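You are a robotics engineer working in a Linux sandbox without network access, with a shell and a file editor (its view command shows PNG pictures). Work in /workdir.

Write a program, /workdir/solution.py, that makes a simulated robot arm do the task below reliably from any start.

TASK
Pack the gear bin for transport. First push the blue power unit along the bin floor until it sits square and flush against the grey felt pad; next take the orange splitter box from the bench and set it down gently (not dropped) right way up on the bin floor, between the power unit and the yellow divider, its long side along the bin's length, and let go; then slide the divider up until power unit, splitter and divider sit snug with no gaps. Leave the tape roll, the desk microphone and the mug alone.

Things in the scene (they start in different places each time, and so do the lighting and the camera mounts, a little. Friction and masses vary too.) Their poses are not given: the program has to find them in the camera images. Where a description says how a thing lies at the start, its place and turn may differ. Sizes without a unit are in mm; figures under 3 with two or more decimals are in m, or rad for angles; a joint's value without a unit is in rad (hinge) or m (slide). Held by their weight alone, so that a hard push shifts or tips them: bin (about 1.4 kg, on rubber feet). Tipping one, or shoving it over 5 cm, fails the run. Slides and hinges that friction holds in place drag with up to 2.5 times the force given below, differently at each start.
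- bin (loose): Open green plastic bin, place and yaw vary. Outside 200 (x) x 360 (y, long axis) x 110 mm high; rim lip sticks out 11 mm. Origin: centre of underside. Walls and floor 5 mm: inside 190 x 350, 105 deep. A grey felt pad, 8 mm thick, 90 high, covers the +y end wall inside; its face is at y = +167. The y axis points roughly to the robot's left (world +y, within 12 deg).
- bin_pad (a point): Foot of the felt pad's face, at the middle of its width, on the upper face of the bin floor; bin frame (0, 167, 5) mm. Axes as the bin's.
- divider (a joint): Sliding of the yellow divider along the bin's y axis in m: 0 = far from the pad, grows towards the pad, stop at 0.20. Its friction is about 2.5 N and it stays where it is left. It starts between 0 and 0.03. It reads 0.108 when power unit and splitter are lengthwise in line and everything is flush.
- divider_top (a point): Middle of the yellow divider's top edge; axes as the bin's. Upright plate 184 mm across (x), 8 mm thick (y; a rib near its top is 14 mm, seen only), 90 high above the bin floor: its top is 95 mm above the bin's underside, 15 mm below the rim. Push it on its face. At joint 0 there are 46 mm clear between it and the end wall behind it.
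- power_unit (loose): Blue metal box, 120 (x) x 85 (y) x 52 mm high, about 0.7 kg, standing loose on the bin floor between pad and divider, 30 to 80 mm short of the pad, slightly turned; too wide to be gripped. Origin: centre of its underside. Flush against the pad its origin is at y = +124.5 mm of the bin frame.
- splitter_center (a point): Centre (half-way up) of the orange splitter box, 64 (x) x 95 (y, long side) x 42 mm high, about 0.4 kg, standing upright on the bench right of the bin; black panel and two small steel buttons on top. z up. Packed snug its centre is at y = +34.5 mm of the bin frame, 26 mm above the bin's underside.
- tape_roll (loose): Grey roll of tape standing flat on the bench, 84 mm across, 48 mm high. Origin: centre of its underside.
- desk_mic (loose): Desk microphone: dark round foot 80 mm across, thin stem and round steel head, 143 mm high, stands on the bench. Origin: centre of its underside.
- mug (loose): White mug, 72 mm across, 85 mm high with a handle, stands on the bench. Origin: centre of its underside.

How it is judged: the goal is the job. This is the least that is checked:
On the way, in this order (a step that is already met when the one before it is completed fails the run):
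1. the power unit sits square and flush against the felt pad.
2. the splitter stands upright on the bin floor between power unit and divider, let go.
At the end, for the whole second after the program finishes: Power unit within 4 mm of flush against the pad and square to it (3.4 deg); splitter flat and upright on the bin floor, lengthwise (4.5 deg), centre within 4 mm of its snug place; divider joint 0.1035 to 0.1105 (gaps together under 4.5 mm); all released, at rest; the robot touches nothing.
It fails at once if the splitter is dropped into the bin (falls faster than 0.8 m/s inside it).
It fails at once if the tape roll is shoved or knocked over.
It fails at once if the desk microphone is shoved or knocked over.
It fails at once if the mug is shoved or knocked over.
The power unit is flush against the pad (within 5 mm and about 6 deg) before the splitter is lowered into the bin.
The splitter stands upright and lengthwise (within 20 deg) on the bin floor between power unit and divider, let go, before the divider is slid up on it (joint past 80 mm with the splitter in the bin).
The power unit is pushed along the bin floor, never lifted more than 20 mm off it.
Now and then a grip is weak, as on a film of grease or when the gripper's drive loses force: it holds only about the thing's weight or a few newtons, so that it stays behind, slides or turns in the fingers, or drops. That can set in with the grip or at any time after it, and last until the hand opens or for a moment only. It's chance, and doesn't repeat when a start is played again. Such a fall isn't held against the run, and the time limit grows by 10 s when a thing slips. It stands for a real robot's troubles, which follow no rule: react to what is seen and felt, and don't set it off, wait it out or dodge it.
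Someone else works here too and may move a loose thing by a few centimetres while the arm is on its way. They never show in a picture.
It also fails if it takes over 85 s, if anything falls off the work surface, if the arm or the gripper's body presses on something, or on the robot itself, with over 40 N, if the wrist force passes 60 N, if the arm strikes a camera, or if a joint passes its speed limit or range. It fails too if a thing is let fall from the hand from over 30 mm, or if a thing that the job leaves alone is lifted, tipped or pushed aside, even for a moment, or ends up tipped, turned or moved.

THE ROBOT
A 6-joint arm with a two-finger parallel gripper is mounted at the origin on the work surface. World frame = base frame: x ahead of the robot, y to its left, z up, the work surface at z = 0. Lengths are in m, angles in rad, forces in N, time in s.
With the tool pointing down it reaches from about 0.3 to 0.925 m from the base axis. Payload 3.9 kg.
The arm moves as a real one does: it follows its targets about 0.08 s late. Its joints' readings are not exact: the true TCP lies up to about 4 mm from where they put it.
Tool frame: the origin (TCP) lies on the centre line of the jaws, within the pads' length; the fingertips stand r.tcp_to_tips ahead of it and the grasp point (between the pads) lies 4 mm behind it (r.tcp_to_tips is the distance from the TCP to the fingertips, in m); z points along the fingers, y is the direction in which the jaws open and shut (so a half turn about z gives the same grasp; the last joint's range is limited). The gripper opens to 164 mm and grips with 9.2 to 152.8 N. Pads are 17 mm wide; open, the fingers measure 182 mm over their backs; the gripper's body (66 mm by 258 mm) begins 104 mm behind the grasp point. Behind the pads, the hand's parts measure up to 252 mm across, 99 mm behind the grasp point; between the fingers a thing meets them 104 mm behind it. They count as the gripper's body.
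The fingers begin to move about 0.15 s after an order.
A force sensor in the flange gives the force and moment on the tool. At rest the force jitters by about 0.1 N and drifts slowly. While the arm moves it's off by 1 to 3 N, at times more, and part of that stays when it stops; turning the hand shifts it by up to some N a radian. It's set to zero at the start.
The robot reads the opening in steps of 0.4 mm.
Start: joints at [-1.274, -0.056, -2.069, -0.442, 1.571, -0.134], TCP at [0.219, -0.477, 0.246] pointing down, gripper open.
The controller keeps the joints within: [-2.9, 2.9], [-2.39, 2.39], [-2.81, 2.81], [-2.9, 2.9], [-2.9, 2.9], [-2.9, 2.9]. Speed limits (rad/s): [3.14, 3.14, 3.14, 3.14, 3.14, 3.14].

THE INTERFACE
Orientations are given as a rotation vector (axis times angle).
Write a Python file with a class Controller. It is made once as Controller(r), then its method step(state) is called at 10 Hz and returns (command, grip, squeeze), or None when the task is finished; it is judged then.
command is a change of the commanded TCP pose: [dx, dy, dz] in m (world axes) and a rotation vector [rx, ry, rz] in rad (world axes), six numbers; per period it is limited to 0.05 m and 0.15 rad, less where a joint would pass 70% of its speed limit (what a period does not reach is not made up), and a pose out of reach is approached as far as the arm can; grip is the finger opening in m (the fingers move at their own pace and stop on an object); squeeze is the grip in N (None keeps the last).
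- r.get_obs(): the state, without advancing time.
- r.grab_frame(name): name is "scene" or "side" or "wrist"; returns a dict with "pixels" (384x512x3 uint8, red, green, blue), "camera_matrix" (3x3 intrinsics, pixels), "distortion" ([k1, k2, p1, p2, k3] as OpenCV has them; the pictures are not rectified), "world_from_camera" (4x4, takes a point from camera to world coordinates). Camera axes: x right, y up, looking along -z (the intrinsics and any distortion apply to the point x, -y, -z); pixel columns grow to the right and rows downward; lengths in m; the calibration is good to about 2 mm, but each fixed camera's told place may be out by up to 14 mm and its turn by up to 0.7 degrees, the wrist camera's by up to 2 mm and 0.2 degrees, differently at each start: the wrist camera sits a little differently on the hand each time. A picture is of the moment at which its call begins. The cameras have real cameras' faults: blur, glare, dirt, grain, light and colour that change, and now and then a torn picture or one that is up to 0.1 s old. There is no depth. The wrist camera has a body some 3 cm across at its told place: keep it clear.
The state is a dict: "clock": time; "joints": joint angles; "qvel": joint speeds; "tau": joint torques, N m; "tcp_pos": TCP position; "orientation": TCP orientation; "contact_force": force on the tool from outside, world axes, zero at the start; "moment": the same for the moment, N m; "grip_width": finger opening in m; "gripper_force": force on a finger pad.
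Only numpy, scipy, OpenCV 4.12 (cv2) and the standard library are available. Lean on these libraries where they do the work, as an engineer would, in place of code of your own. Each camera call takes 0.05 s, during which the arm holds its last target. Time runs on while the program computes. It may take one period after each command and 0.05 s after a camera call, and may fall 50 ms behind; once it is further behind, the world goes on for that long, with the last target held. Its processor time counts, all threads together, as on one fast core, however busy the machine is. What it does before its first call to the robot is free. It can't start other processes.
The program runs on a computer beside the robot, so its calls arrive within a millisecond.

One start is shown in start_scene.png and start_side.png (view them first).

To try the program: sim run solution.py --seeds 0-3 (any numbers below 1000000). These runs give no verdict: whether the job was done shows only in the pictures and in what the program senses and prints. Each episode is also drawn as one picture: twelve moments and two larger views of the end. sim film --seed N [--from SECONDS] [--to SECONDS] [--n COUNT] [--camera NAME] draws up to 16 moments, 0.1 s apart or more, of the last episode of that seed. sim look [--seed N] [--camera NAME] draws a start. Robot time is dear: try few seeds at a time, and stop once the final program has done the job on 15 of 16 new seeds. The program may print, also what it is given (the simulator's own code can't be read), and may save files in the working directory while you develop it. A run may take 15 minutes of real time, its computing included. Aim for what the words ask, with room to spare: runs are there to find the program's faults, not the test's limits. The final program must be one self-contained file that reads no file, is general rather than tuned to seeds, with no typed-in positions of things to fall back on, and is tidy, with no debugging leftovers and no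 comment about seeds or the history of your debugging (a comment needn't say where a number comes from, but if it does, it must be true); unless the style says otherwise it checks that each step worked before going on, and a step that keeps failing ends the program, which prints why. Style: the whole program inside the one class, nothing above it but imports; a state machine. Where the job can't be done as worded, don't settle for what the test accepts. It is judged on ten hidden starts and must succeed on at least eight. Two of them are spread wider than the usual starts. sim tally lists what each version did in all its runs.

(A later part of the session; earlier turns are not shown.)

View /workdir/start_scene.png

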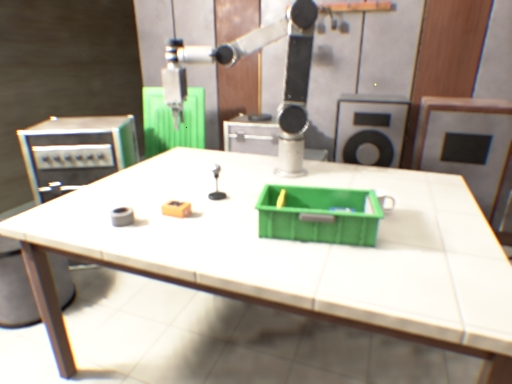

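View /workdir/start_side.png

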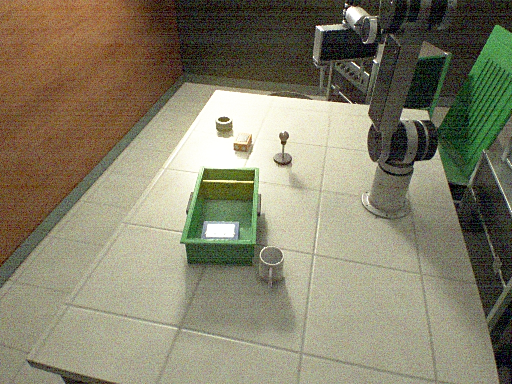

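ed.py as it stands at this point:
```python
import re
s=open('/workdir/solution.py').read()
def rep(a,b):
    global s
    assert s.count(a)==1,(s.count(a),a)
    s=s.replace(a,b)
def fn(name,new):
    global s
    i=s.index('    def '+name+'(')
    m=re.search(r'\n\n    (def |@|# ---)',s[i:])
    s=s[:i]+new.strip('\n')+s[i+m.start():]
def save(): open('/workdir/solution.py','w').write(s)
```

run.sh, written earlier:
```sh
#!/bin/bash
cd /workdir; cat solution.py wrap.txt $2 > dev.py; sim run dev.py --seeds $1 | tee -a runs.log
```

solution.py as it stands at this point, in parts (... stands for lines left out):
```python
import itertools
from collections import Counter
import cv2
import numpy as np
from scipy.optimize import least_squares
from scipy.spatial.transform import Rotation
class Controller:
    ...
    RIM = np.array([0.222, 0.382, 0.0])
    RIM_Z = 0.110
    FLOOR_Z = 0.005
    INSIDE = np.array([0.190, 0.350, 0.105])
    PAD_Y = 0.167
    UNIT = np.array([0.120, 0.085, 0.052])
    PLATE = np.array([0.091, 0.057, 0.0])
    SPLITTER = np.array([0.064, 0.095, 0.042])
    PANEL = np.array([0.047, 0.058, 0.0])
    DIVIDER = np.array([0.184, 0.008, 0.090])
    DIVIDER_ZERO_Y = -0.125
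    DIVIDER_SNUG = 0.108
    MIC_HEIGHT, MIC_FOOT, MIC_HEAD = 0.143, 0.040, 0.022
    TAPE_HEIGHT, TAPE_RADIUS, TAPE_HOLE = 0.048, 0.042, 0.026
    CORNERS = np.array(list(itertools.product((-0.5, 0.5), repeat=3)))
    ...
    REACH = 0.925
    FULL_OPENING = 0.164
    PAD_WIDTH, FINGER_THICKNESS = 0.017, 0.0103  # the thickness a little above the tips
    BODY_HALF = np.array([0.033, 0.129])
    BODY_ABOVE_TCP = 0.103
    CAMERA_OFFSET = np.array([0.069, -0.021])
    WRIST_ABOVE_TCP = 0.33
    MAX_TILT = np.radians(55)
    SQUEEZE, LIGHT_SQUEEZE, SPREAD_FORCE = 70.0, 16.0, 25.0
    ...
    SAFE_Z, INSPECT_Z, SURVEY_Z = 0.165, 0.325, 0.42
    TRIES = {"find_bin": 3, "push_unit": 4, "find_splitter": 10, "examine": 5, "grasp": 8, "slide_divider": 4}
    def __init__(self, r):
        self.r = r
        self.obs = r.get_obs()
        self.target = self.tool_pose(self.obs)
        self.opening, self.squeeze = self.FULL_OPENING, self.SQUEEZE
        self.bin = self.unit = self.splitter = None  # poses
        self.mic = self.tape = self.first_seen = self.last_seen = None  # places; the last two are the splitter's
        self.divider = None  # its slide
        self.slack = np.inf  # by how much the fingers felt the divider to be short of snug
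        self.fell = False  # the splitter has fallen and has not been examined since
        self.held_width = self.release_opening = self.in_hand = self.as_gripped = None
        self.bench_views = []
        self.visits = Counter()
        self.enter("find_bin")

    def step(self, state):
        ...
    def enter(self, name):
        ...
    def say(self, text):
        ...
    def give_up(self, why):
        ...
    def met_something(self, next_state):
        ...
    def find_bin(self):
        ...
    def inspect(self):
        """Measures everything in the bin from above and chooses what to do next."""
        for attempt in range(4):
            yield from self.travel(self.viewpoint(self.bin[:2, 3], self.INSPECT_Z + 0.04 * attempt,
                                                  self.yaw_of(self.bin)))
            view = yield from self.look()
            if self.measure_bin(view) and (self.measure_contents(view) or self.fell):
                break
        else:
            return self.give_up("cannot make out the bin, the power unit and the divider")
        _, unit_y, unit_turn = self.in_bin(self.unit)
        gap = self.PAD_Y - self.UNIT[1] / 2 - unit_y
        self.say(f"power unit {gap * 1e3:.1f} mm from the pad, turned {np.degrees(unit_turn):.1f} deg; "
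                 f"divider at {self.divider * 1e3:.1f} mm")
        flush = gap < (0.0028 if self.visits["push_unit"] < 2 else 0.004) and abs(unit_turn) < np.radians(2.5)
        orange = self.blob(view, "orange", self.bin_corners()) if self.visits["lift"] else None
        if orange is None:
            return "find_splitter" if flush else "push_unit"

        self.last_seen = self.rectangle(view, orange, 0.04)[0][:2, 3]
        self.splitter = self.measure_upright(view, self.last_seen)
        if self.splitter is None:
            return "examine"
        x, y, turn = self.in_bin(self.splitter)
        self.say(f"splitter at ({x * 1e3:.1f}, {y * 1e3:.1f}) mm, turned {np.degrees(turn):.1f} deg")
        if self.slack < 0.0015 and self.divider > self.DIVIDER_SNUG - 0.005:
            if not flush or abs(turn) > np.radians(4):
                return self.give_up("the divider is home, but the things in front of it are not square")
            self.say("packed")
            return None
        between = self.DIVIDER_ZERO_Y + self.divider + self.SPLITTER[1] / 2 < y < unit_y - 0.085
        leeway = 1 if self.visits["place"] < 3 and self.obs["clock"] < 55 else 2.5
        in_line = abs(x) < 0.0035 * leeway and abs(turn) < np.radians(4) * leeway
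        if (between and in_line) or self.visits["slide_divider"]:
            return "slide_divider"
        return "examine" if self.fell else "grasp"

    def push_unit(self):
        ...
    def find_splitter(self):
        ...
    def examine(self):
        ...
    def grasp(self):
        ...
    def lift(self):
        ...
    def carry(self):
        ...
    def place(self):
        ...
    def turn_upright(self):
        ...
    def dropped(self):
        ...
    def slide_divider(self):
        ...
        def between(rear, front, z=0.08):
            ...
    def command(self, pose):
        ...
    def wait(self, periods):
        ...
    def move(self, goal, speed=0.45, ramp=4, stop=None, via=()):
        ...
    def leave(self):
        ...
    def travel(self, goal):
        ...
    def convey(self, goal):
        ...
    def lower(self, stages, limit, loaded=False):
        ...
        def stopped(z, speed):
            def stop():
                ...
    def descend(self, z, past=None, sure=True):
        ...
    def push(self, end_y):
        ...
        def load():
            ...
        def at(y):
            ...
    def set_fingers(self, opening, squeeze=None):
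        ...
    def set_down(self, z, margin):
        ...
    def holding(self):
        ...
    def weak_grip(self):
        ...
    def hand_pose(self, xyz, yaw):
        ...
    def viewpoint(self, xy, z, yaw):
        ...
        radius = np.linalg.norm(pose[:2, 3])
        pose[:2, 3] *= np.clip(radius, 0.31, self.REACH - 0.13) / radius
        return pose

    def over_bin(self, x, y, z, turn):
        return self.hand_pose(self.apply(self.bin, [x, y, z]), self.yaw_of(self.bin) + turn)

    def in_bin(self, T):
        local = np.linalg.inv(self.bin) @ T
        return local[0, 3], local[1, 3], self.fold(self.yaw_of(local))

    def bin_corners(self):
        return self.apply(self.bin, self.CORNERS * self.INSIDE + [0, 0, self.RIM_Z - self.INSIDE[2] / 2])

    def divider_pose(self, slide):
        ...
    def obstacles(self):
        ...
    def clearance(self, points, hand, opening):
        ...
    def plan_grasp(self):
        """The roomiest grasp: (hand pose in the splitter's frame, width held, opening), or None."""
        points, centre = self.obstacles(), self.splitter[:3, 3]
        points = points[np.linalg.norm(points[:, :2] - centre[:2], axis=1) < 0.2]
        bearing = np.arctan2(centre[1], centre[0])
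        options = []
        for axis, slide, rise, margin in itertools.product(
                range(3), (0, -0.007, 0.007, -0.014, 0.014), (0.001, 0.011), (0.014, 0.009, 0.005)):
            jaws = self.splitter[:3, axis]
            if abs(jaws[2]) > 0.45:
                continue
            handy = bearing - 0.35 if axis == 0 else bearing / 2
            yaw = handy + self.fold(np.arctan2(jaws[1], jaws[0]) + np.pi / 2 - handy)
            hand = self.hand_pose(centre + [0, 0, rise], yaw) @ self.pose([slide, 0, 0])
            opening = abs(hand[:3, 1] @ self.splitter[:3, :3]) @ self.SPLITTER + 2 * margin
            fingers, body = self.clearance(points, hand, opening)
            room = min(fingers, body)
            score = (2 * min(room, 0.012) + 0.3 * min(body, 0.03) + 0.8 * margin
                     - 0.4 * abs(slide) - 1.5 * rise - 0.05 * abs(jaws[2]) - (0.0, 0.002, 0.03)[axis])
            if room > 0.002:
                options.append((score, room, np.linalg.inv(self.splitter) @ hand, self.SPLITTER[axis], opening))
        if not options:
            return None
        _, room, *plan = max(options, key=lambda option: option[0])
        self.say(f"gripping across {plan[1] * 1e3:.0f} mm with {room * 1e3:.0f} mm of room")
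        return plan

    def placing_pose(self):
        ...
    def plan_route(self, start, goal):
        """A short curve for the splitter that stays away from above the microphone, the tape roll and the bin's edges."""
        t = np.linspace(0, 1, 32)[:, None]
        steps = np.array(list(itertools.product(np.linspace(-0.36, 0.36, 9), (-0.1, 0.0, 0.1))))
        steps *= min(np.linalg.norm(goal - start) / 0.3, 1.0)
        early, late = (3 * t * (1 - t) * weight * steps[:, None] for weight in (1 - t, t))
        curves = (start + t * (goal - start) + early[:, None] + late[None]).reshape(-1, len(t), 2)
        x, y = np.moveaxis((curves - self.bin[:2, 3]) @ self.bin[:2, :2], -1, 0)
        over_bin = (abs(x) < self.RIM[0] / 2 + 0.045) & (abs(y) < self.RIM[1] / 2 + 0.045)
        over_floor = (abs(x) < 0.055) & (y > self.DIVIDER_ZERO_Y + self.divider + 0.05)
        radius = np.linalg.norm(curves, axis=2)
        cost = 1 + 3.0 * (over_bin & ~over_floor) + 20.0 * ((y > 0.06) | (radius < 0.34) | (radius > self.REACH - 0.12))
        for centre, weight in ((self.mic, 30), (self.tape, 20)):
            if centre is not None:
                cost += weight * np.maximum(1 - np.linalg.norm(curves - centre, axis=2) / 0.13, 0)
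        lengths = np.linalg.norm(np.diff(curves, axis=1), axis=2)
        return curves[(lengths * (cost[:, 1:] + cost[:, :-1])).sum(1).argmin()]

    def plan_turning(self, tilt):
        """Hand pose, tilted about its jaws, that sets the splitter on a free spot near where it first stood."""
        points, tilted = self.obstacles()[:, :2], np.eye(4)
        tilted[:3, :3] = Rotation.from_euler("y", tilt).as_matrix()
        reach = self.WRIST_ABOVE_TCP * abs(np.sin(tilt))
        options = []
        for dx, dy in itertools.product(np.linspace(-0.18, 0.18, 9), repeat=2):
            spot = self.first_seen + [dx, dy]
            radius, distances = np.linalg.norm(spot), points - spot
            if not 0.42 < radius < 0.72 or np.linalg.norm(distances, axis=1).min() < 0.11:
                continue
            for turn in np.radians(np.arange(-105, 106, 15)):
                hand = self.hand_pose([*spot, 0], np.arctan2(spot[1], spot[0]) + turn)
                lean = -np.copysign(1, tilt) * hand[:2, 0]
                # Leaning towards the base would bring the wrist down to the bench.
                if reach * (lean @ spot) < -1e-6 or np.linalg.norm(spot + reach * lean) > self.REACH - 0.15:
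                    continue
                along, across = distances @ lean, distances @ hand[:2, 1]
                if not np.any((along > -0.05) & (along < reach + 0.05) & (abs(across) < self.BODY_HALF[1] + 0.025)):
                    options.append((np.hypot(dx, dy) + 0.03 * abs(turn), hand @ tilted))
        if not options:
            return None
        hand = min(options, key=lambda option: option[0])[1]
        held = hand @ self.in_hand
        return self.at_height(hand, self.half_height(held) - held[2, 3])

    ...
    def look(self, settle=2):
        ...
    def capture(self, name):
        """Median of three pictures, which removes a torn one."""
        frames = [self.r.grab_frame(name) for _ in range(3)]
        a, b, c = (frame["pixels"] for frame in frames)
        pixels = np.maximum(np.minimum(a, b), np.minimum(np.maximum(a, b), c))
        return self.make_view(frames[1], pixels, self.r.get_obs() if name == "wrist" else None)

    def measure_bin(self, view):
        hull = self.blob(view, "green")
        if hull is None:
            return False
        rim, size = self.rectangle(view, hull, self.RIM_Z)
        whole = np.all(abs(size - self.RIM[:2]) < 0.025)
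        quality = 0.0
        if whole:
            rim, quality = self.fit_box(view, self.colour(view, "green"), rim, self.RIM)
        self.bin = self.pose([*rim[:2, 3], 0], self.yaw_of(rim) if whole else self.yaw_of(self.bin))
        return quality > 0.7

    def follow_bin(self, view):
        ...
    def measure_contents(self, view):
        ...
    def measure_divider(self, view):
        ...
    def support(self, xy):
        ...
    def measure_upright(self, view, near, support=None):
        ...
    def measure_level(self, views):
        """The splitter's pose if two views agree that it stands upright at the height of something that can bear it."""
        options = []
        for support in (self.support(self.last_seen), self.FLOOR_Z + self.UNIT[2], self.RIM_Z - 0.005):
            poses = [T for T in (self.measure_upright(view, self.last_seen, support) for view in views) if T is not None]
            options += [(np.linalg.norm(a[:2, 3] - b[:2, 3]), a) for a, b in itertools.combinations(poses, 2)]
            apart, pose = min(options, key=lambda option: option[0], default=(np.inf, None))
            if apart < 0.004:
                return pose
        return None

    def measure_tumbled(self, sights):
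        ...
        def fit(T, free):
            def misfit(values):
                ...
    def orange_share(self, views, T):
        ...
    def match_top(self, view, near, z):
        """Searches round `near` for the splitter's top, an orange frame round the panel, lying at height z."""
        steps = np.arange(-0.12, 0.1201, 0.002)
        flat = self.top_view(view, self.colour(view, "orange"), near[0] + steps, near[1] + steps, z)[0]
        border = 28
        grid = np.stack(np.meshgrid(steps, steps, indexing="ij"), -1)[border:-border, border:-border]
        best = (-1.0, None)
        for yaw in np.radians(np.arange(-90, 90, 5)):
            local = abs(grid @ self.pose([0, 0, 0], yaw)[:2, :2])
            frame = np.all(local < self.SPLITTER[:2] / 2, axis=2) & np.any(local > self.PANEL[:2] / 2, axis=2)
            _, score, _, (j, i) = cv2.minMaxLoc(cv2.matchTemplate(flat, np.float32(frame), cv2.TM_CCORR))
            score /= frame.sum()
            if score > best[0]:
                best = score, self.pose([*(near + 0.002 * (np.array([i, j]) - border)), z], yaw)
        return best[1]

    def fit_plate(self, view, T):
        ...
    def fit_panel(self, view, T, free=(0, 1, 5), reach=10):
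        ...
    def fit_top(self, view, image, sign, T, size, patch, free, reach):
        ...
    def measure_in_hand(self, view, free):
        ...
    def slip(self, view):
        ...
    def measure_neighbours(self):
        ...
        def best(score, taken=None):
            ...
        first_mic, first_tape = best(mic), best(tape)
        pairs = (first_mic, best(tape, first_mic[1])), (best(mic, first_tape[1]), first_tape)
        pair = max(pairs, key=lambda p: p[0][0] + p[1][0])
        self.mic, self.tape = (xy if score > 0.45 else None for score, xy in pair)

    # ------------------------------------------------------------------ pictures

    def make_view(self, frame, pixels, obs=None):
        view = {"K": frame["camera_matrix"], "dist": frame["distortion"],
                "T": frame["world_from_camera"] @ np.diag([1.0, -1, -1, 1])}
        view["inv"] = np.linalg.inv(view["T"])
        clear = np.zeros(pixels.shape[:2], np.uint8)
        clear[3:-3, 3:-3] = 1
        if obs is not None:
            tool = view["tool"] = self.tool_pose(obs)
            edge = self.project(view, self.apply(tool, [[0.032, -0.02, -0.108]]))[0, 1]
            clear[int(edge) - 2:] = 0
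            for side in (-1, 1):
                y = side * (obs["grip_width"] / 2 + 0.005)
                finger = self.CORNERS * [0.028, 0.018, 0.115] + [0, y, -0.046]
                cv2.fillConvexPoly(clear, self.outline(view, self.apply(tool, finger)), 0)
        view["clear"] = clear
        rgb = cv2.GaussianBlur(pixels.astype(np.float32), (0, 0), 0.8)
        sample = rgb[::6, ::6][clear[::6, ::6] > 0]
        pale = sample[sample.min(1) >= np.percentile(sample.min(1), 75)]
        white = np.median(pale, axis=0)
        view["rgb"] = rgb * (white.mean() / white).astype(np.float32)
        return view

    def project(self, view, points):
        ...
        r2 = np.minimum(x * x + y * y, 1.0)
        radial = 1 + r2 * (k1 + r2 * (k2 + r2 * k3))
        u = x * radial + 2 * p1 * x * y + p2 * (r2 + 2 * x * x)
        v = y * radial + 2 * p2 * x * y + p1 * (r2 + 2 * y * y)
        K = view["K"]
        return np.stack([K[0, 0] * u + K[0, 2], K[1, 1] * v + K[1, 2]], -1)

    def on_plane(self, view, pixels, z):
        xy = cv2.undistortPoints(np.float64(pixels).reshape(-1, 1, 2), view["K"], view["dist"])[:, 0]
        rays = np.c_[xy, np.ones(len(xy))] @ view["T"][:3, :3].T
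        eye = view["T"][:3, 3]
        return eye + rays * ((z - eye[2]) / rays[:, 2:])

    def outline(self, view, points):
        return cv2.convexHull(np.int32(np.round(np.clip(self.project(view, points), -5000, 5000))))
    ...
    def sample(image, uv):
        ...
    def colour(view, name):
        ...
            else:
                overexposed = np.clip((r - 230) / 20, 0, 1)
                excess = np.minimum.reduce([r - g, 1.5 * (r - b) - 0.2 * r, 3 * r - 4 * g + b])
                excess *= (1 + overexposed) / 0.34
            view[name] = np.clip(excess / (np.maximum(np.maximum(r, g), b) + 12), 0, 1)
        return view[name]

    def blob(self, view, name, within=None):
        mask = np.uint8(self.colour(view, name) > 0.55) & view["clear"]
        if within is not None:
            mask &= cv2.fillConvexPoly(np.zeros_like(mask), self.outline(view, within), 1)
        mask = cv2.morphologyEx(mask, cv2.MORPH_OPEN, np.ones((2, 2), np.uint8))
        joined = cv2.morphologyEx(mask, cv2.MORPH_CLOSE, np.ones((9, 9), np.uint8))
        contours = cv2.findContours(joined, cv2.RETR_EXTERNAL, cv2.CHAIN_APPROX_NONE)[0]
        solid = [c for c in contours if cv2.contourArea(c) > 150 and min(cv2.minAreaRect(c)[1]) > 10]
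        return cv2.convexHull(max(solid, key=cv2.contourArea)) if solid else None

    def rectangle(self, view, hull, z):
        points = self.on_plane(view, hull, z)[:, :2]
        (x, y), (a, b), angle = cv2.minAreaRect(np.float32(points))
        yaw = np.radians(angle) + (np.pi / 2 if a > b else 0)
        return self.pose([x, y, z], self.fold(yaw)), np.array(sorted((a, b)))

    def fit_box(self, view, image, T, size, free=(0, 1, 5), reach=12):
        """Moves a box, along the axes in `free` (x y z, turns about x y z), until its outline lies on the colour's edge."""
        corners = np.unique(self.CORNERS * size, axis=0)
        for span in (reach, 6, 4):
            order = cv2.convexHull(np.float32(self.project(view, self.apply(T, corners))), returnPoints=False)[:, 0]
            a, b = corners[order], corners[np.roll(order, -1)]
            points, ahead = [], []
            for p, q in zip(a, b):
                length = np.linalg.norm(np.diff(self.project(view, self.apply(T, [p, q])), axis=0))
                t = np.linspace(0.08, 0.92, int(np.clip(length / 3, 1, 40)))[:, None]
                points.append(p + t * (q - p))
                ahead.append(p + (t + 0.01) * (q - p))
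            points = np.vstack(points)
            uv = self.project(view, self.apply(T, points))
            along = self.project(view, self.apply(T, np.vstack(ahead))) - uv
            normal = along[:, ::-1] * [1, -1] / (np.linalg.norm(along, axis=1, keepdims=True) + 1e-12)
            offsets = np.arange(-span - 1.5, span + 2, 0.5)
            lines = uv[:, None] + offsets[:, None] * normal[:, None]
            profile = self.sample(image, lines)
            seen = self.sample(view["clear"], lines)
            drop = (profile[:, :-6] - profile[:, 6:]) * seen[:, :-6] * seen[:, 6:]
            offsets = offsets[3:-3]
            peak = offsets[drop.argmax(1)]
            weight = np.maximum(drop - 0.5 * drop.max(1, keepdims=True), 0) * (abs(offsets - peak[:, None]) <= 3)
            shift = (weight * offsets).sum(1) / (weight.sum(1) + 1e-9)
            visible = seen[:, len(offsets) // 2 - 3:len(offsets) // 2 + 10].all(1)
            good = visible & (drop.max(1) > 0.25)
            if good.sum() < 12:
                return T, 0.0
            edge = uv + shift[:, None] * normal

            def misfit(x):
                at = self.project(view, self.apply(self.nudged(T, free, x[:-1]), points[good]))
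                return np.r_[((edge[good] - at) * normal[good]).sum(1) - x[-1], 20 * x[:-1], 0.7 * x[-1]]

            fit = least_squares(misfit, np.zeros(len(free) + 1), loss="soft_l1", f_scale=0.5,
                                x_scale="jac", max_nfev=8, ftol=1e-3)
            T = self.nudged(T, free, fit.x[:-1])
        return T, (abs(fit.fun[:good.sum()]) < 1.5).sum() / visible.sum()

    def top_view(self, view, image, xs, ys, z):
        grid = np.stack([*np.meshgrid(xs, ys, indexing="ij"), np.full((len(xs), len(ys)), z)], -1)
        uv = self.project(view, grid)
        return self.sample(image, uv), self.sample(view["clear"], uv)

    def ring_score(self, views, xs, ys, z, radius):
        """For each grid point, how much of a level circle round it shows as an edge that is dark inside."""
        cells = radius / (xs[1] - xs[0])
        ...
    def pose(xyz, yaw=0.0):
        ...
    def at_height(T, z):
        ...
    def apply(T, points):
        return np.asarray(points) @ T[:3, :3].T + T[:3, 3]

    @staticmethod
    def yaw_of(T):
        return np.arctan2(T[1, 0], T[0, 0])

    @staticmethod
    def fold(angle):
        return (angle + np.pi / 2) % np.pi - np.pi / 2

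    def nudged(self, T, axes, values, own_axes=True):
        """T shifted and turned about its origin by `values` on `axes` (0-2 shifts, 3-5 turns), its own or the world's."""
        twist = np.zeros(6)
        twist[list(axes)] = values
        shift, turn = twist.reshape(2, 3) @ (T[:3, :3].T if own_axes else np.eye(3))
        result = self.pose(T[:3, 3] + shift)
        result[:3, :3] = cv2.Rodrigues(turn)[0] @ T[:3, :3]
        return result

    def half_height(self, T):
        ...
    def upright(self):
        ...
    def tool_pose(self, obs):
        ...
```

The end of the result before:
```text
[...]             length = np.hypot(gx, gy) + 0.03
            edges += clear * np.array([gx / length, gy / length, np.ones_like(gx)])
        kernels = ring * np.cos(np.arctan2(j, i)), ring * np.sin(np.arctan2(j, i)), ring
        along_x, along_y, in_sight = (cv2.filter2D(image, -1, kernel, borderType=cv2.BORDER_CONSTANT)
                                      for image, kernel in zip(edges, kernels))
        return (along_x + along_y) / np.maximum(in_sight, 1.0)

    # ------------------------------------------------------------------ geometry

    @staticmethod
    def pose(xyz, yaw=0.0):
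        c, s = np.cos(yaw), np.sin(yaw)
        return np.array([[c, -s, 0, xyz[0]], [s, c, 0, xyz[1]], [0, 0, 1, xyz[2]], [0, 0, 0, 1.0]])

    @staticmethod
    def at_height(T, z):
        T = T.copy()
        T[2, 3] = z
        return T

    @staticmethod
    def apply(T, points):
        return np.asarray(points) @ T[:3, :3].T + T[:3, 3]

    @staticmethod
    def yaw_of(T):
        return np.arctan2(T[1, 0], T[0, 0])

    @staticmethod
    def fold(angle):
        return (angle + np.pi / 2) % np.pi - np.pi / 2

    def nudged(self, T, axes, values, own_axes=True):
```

```bash
cd /workdir; python3 - <<'E'
from ed import *
rep('''        if self.slack < 0.0015 and self.divider > self.DIVIDER_SNUG - 0.005:
            if not flush or abs(turn) > np.radians(4):
                return self.give_up("the divider is home, but the things in front of it are not square")
            self.say("packed")
            return None
''','')
rep('''        orange = self.blob(view, "orange", self.bin_corners()) if self.visits["lift"] else None
''','''        if self.slack is not None:
            # Only with everything lengthwise and flush do the fingers stall at the snug width.
            if abs(self.slack) > 0.0015 or self.divider < self.DIVIDER_SNUG - 0.005:
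                return "slide_divider"
            self.say("packed")
            return None
        orange = self.blob(view, "orange", self.bin_corners()) if self.visits["lift"] else None
''')
rep('''        flush = gap < (0.0028 if self.visits["push_unit"] < 2 else 0.004) and abs(unit_turn) < np.radians(2.5)
''','')
rep('''            return "find_splitter" if flush else''','''            flush = gap < (0.0028 if self.visits["push_unit"] < 2 else 0.004) and abs(unit_turn) < np.radians(2.5)
            return "find_splitter" if flush else''')
rep('''if (between and in_line) or self.visits["slide_divider"]:''','if between and in_line:')
rep("self.slack = np.inf  #","self.slack = None  #")
rep('''        options = []
        for support in (self.support(self.last_seen), self.FLOOR_Z + self.UNIT[2], self.RIM_Z - 0.005):
            poses = [T for T in (self.measure_upright(view, self.last_seen, support) for view in views) if T is not None]
            options += [(np.linalg.norm(a[:2, 3] - b[:2, 3]), a) for a, b in itertools.combinations(poses, 2)]
            apart, pose = min(options, key=lambda option: option[0], default=(np.inf, None))
            if apart < 0.004:
                return pose
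''','''        for support in (self.support(self.last_seen), self.FLOOR_Z + self.UNIT[2], self.RIM_Z - 0.005):
            poses = [self.measure_upright(view, self.last_seen, support) for view in views]
            for a, b in itertools.combinations(poses, 2):
                if a is not None and b is not None and np.linalg.norm(a[:2, 3] - b[:2, 3]) < 0.004:
                    return a
''')
rep('''            score /= frame.sum()
''','''            score /= frame.sum()
''')
rep('''"""A short curve for the splitter that stays away from above the microphone, the tape roll and the bin's edges."""''','''"""A short curve that keeps the splitter from passing over the microphone, tape roll and bin edges."""''')
rep('''"""The splitter's pose if two views agree that it stands upright at the height of something that can bear it."""''','''"""The splitter's pose if two views agree that it is upright on the ground, the unit or the rim."""''')
rep('''"""Moves a box, along the axes in `free` (x y z, turns about x y z), until its outline lies on the colour's edge."""''','''"""Moves a box on its `free` axes until its outline lies where the image falls off outwards.

        Edges are sought up to `reach` pixels away. Returns the pose and the share of the outline that fits."""''')
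rep('''"""T shifted and turned about its origin by `values` on `axes` (0-2 shifts, 3-5 turns), its own or the world's."""''','''"""T moved by `values` on `axes` (0-2 shifts, 3-5 turns about its origin), its own or the world's."""''')
rep('''    def make_view(self, frame, pixels, obs=None):
''','''    def make_view(self, frame, pixels, obs=None):
        """A white-balanced picture with its camera's geometry and a mask of what the hand leaves clear."""
''')
rep('''    def on_plane(self, view, pixels, z):
''','''    def on_plane(self, view, pixels, z):
        """The world points at height z that the pixels show."""
''')
rep('''    def blob(self, view, name, within=None):
''','''    def blob(self, view, name, within=None):
        """Hull of the largest patch of a colour, inside the outline of the world points `within`, or None."""
''')
rep('''    def rectangle(self, view, hull, z):
''','''    def rectangle(self, view, hull, z):
        """Pose (y along the long side) and size of the smallest level rectangle at height z round a hull."""
''')
rep('''    def top_view(self, view, image, xs, ys, z):
''','''    def top_view(self, view, image, xs, ys, z):
        """The image and the clear mask, resampled on a level world grid."""
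''')
rep('''    def measure_bin(self, view):
''','''    def measure_bin(self, view):
        """Measures the bin by its rim. False if only a part is in sight; its place is then rough."""
''')
rep('''    def fold(angle):
''','''    def fold(angle):
        """The angle, give or take half turns, that is nearest zero."""
''')
rep('''    def in_bin(self, T):
''','''    def in_bin(self, T):
        """x, y and folded yaw of a pose in the bin's frame."""
''')
save()
E
awk 'length>120' solution.py
cat > inj.txt <<'E'

Logged = Controller
class Controller(Logged):
    """dev only: lets go of the splitter once, somewhere over the bin"""
    d = None; t0 = None
    def step(s, st):
        if s.d is None: s.d = np.random.default_rng().uniform(-0.03, 0.09); print('dist', s.d)
        out = super().step(st)
        if s.state in ('carry', 'place') and s.t0 is None:
            x, y, _ = s.in_bin(s.tool_pose(st))
            if max(abs(x) - .111, abs(y) - .191) < s.d: s.t0 = st['clock']; print('DROP', s.t0, round(x,3), round(y,3))
        if out is not None and s.t0 is not None and st['clock'] < s.t0 + 0.15: out = (out[0], s.held_width + 0.002, out[2])
        return out
E
./run.sh 24,26,27,28 inj.txt | grep -v -e drawn
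```

```text
seed 24: ran (71.1 s, 0.4 s of it while the program computed)
  peaks (forces smoothed over 0.04 s; joint_speed as a share of its limit): {'wrist_N': 14.66, 'joint_speed': 0.48}; upsets: ['splitter was moved 35 mm at 14.5 s']
  printed:
    ID r9674865480
    dist 0.010012123906256151
      2.2 s inspect: power unit 53.2 mm from the pad, turned -6.4 deg; divider at 18.3 mm
      7.6 s push_unit: stopped with 9 N, +0.2 mm from the expected place
     10.8 s inspect: power unit 2.0 mm from the pad, turned 0.1 deg; divider at 17.8 mm
     13.2 s grasp: gripping across 64 mm with 67 mm of room
     15.9 s grasp: the splitter is not where it was
     18.4 s grasp: gripping across 64 mm with 85 mm of room
    DROP 26.4083 -0.117 -0.032
     27.0 s dropped: the splitter fell out of the hand
     29.0 s inspect: power unit 1.7 mm from the pad, turned -0.0 deg; divider at 17.9 mm
     29.0 s inspect: splitter at (-29.0, 19.6) mm, turned -4.5 deg
     32.1 s examine: the splitter's top leans 0 deg, its centre is 26 mm up
     32.1 s grasp: gripping across 64 mm with 14 mm of room
     37.1 s lift: the splitter slips in the fingers
     38.4 s lift: set down +0.2 mm from the expected height
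     38.9 s grasp: gripping across 64 mm with 13 mm of room
     42.9 s lift: the splitter slips in the fingers
     44.0 s lift: set down +0.8 mm from the expected height
     44.5 s grasp: gripping across 64 mm with 10 mm of room
     48.5 s lift: the splitter slips in the fingers
     49.8 s lift: set down +0.2 mm from the expected height
     50.3 s grasp: gripping across 64 mm with 12 mm of room
     54.3 s lift: the splitter slips in the fingers
     55.5 s lift: set down +0.2 mm from the expected height
     56.0 s grasp: gripping across 64 mm with 14 mm of room
     60.0 s lift: the splitter slips in the fingers
     61.3 s lift: set down +0.2 mm from the expected height
     61.8 s grasp: gripping across 64 mm with 15 mm of room
     66.7 s lift: the splitter slips in the fingers
     69.3 s lift: set down +0.2 mm from the expected height
     69.8 s lift: giving up: 'grasp' keeps failing
seed 26: ran (89.06 s, 2.11 s of it while the program computed)
  peaks (forces smoothed over 0.04 s; joint_speed as a share of its limit): {'wrist_N': 29.57, 'joint_speed': 0.49}
  printed:
    ID r9674955967
    dist 0.08195699558637275
      2.1 s inspect: power unit 52.5 mm from the pad, turned -4.6 deg; divider at 3.2 mm
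      7.9 s push_unit: stopped with 8 N, +2.8 mm from the expected place
     10.4 s inspect: power unit -0.1 mm from the pad, turned 0.4 deg; divider at 2.9 mm
     12.9 s grasp: gripping across 95 mm with 15 mm of room
    DROP 19.1333 -0.009 -0.254
     19.6 s dropped: the splitter fell out of the hand
     20.5 s inspect: power unit 0.2 mm from the pad, turned 0.4 deg; divider at 2.7 mm
     23.5 s examine: the splitter's top leans 90 deg, its centre is 37 mm up
     23.5 s grasp: gripping across 42 mm with 31 mm of room
     35.5 s turn_upright: set down -0.3 mm from the expected height
     40.9 s examine: the splitter's top leans 90 deg, its centre is 32 mm up
     40.9 s grasp: gripping across 95 mm with 75 mm of room
     46.8 s lift: the splitter slips in the fingers
     47.1 s lift: set down +2.0 mm from the expected height
     51.9 s examine: the splitter's top leans 90 deg, its centre is 32 mm up
     51.9 s grasp: gripping across 95 mm with 73 mm of room
     64.4 s turn_upright: set down +2.4 mm from the expected height
     67.6 s grasp: gripping across 64 mm with 58 mm of room
     77.6 s place: set down +7.3 mm from the expected height
     80.3 s inspect: power unit 0.3 mm from the pad, turned 0.5 deg; divider at 2.6 mm
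     80.3 s inspect: splitter at (0.7, 18.9) mm, turned 0.4 deg
     85.6 s slide_divider: the fingers stopped 0.1 mm short of snug
     87.6 s inspect: power unit 0.2 mm from the pad, turned 0.3 deg; divider at 106.8 mm
     87.6 s inspect: packed
seed 27: ran (33.78 s, 0.83 s of it while the program computed)
  peaks (forces smoothed over 0.04 s; joint_speed as a share of its limit): {'wrist_N': 21.36, 'joint_speed': 0.47}; upsets: ['splitter was moved 32 mm at 14.5 s']
  printed:
    ID r9674865465
    dist -0.013114611118286143
      2.5 s inspect: power unit 41.6 mm from the pad, turned -5.1 deg; divider at 15.5 mm
      8.0 s push_unit: stopped with 15 N, +3.8 mm from the expected place
     10.5 s inspect: power unit 1.2 mm from the pad, turned 0.1 deg; divider at 15.5 mm
     13.1 s grasp: gripping across 64 mm with 77 mm of room
     16.0 s grasp: the splitter is not where it was
     18.7 s grasp: gripping across 64 mm with 81 mm of room
    DROP 26.45 -0.035 -0.172
     26.9 s dropped: the splitter fell out of the hand
     28.8 s inspect: power unit 1.1 mm from the pad, turned -0.0 deg; divider at 15.8 mm
     31.9 s examine: the splitter's top leans 0 deg, its centre is 26 mm up
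     31.9 s examine: giving up: the splitter lies upside down
seed 28: ran (6.5 s)
  peaks (forces smoothed over 0.04 s; joint_speed as a share of its limit): {'wrist_N': 2.87, 'joint_speed': 0.33}
  printed:
    ID r9674867427
    dist 0.03821855129143817
      5.0 s inspect: giving up: cannot make out the bin, the power unit and the divider
4 run
```

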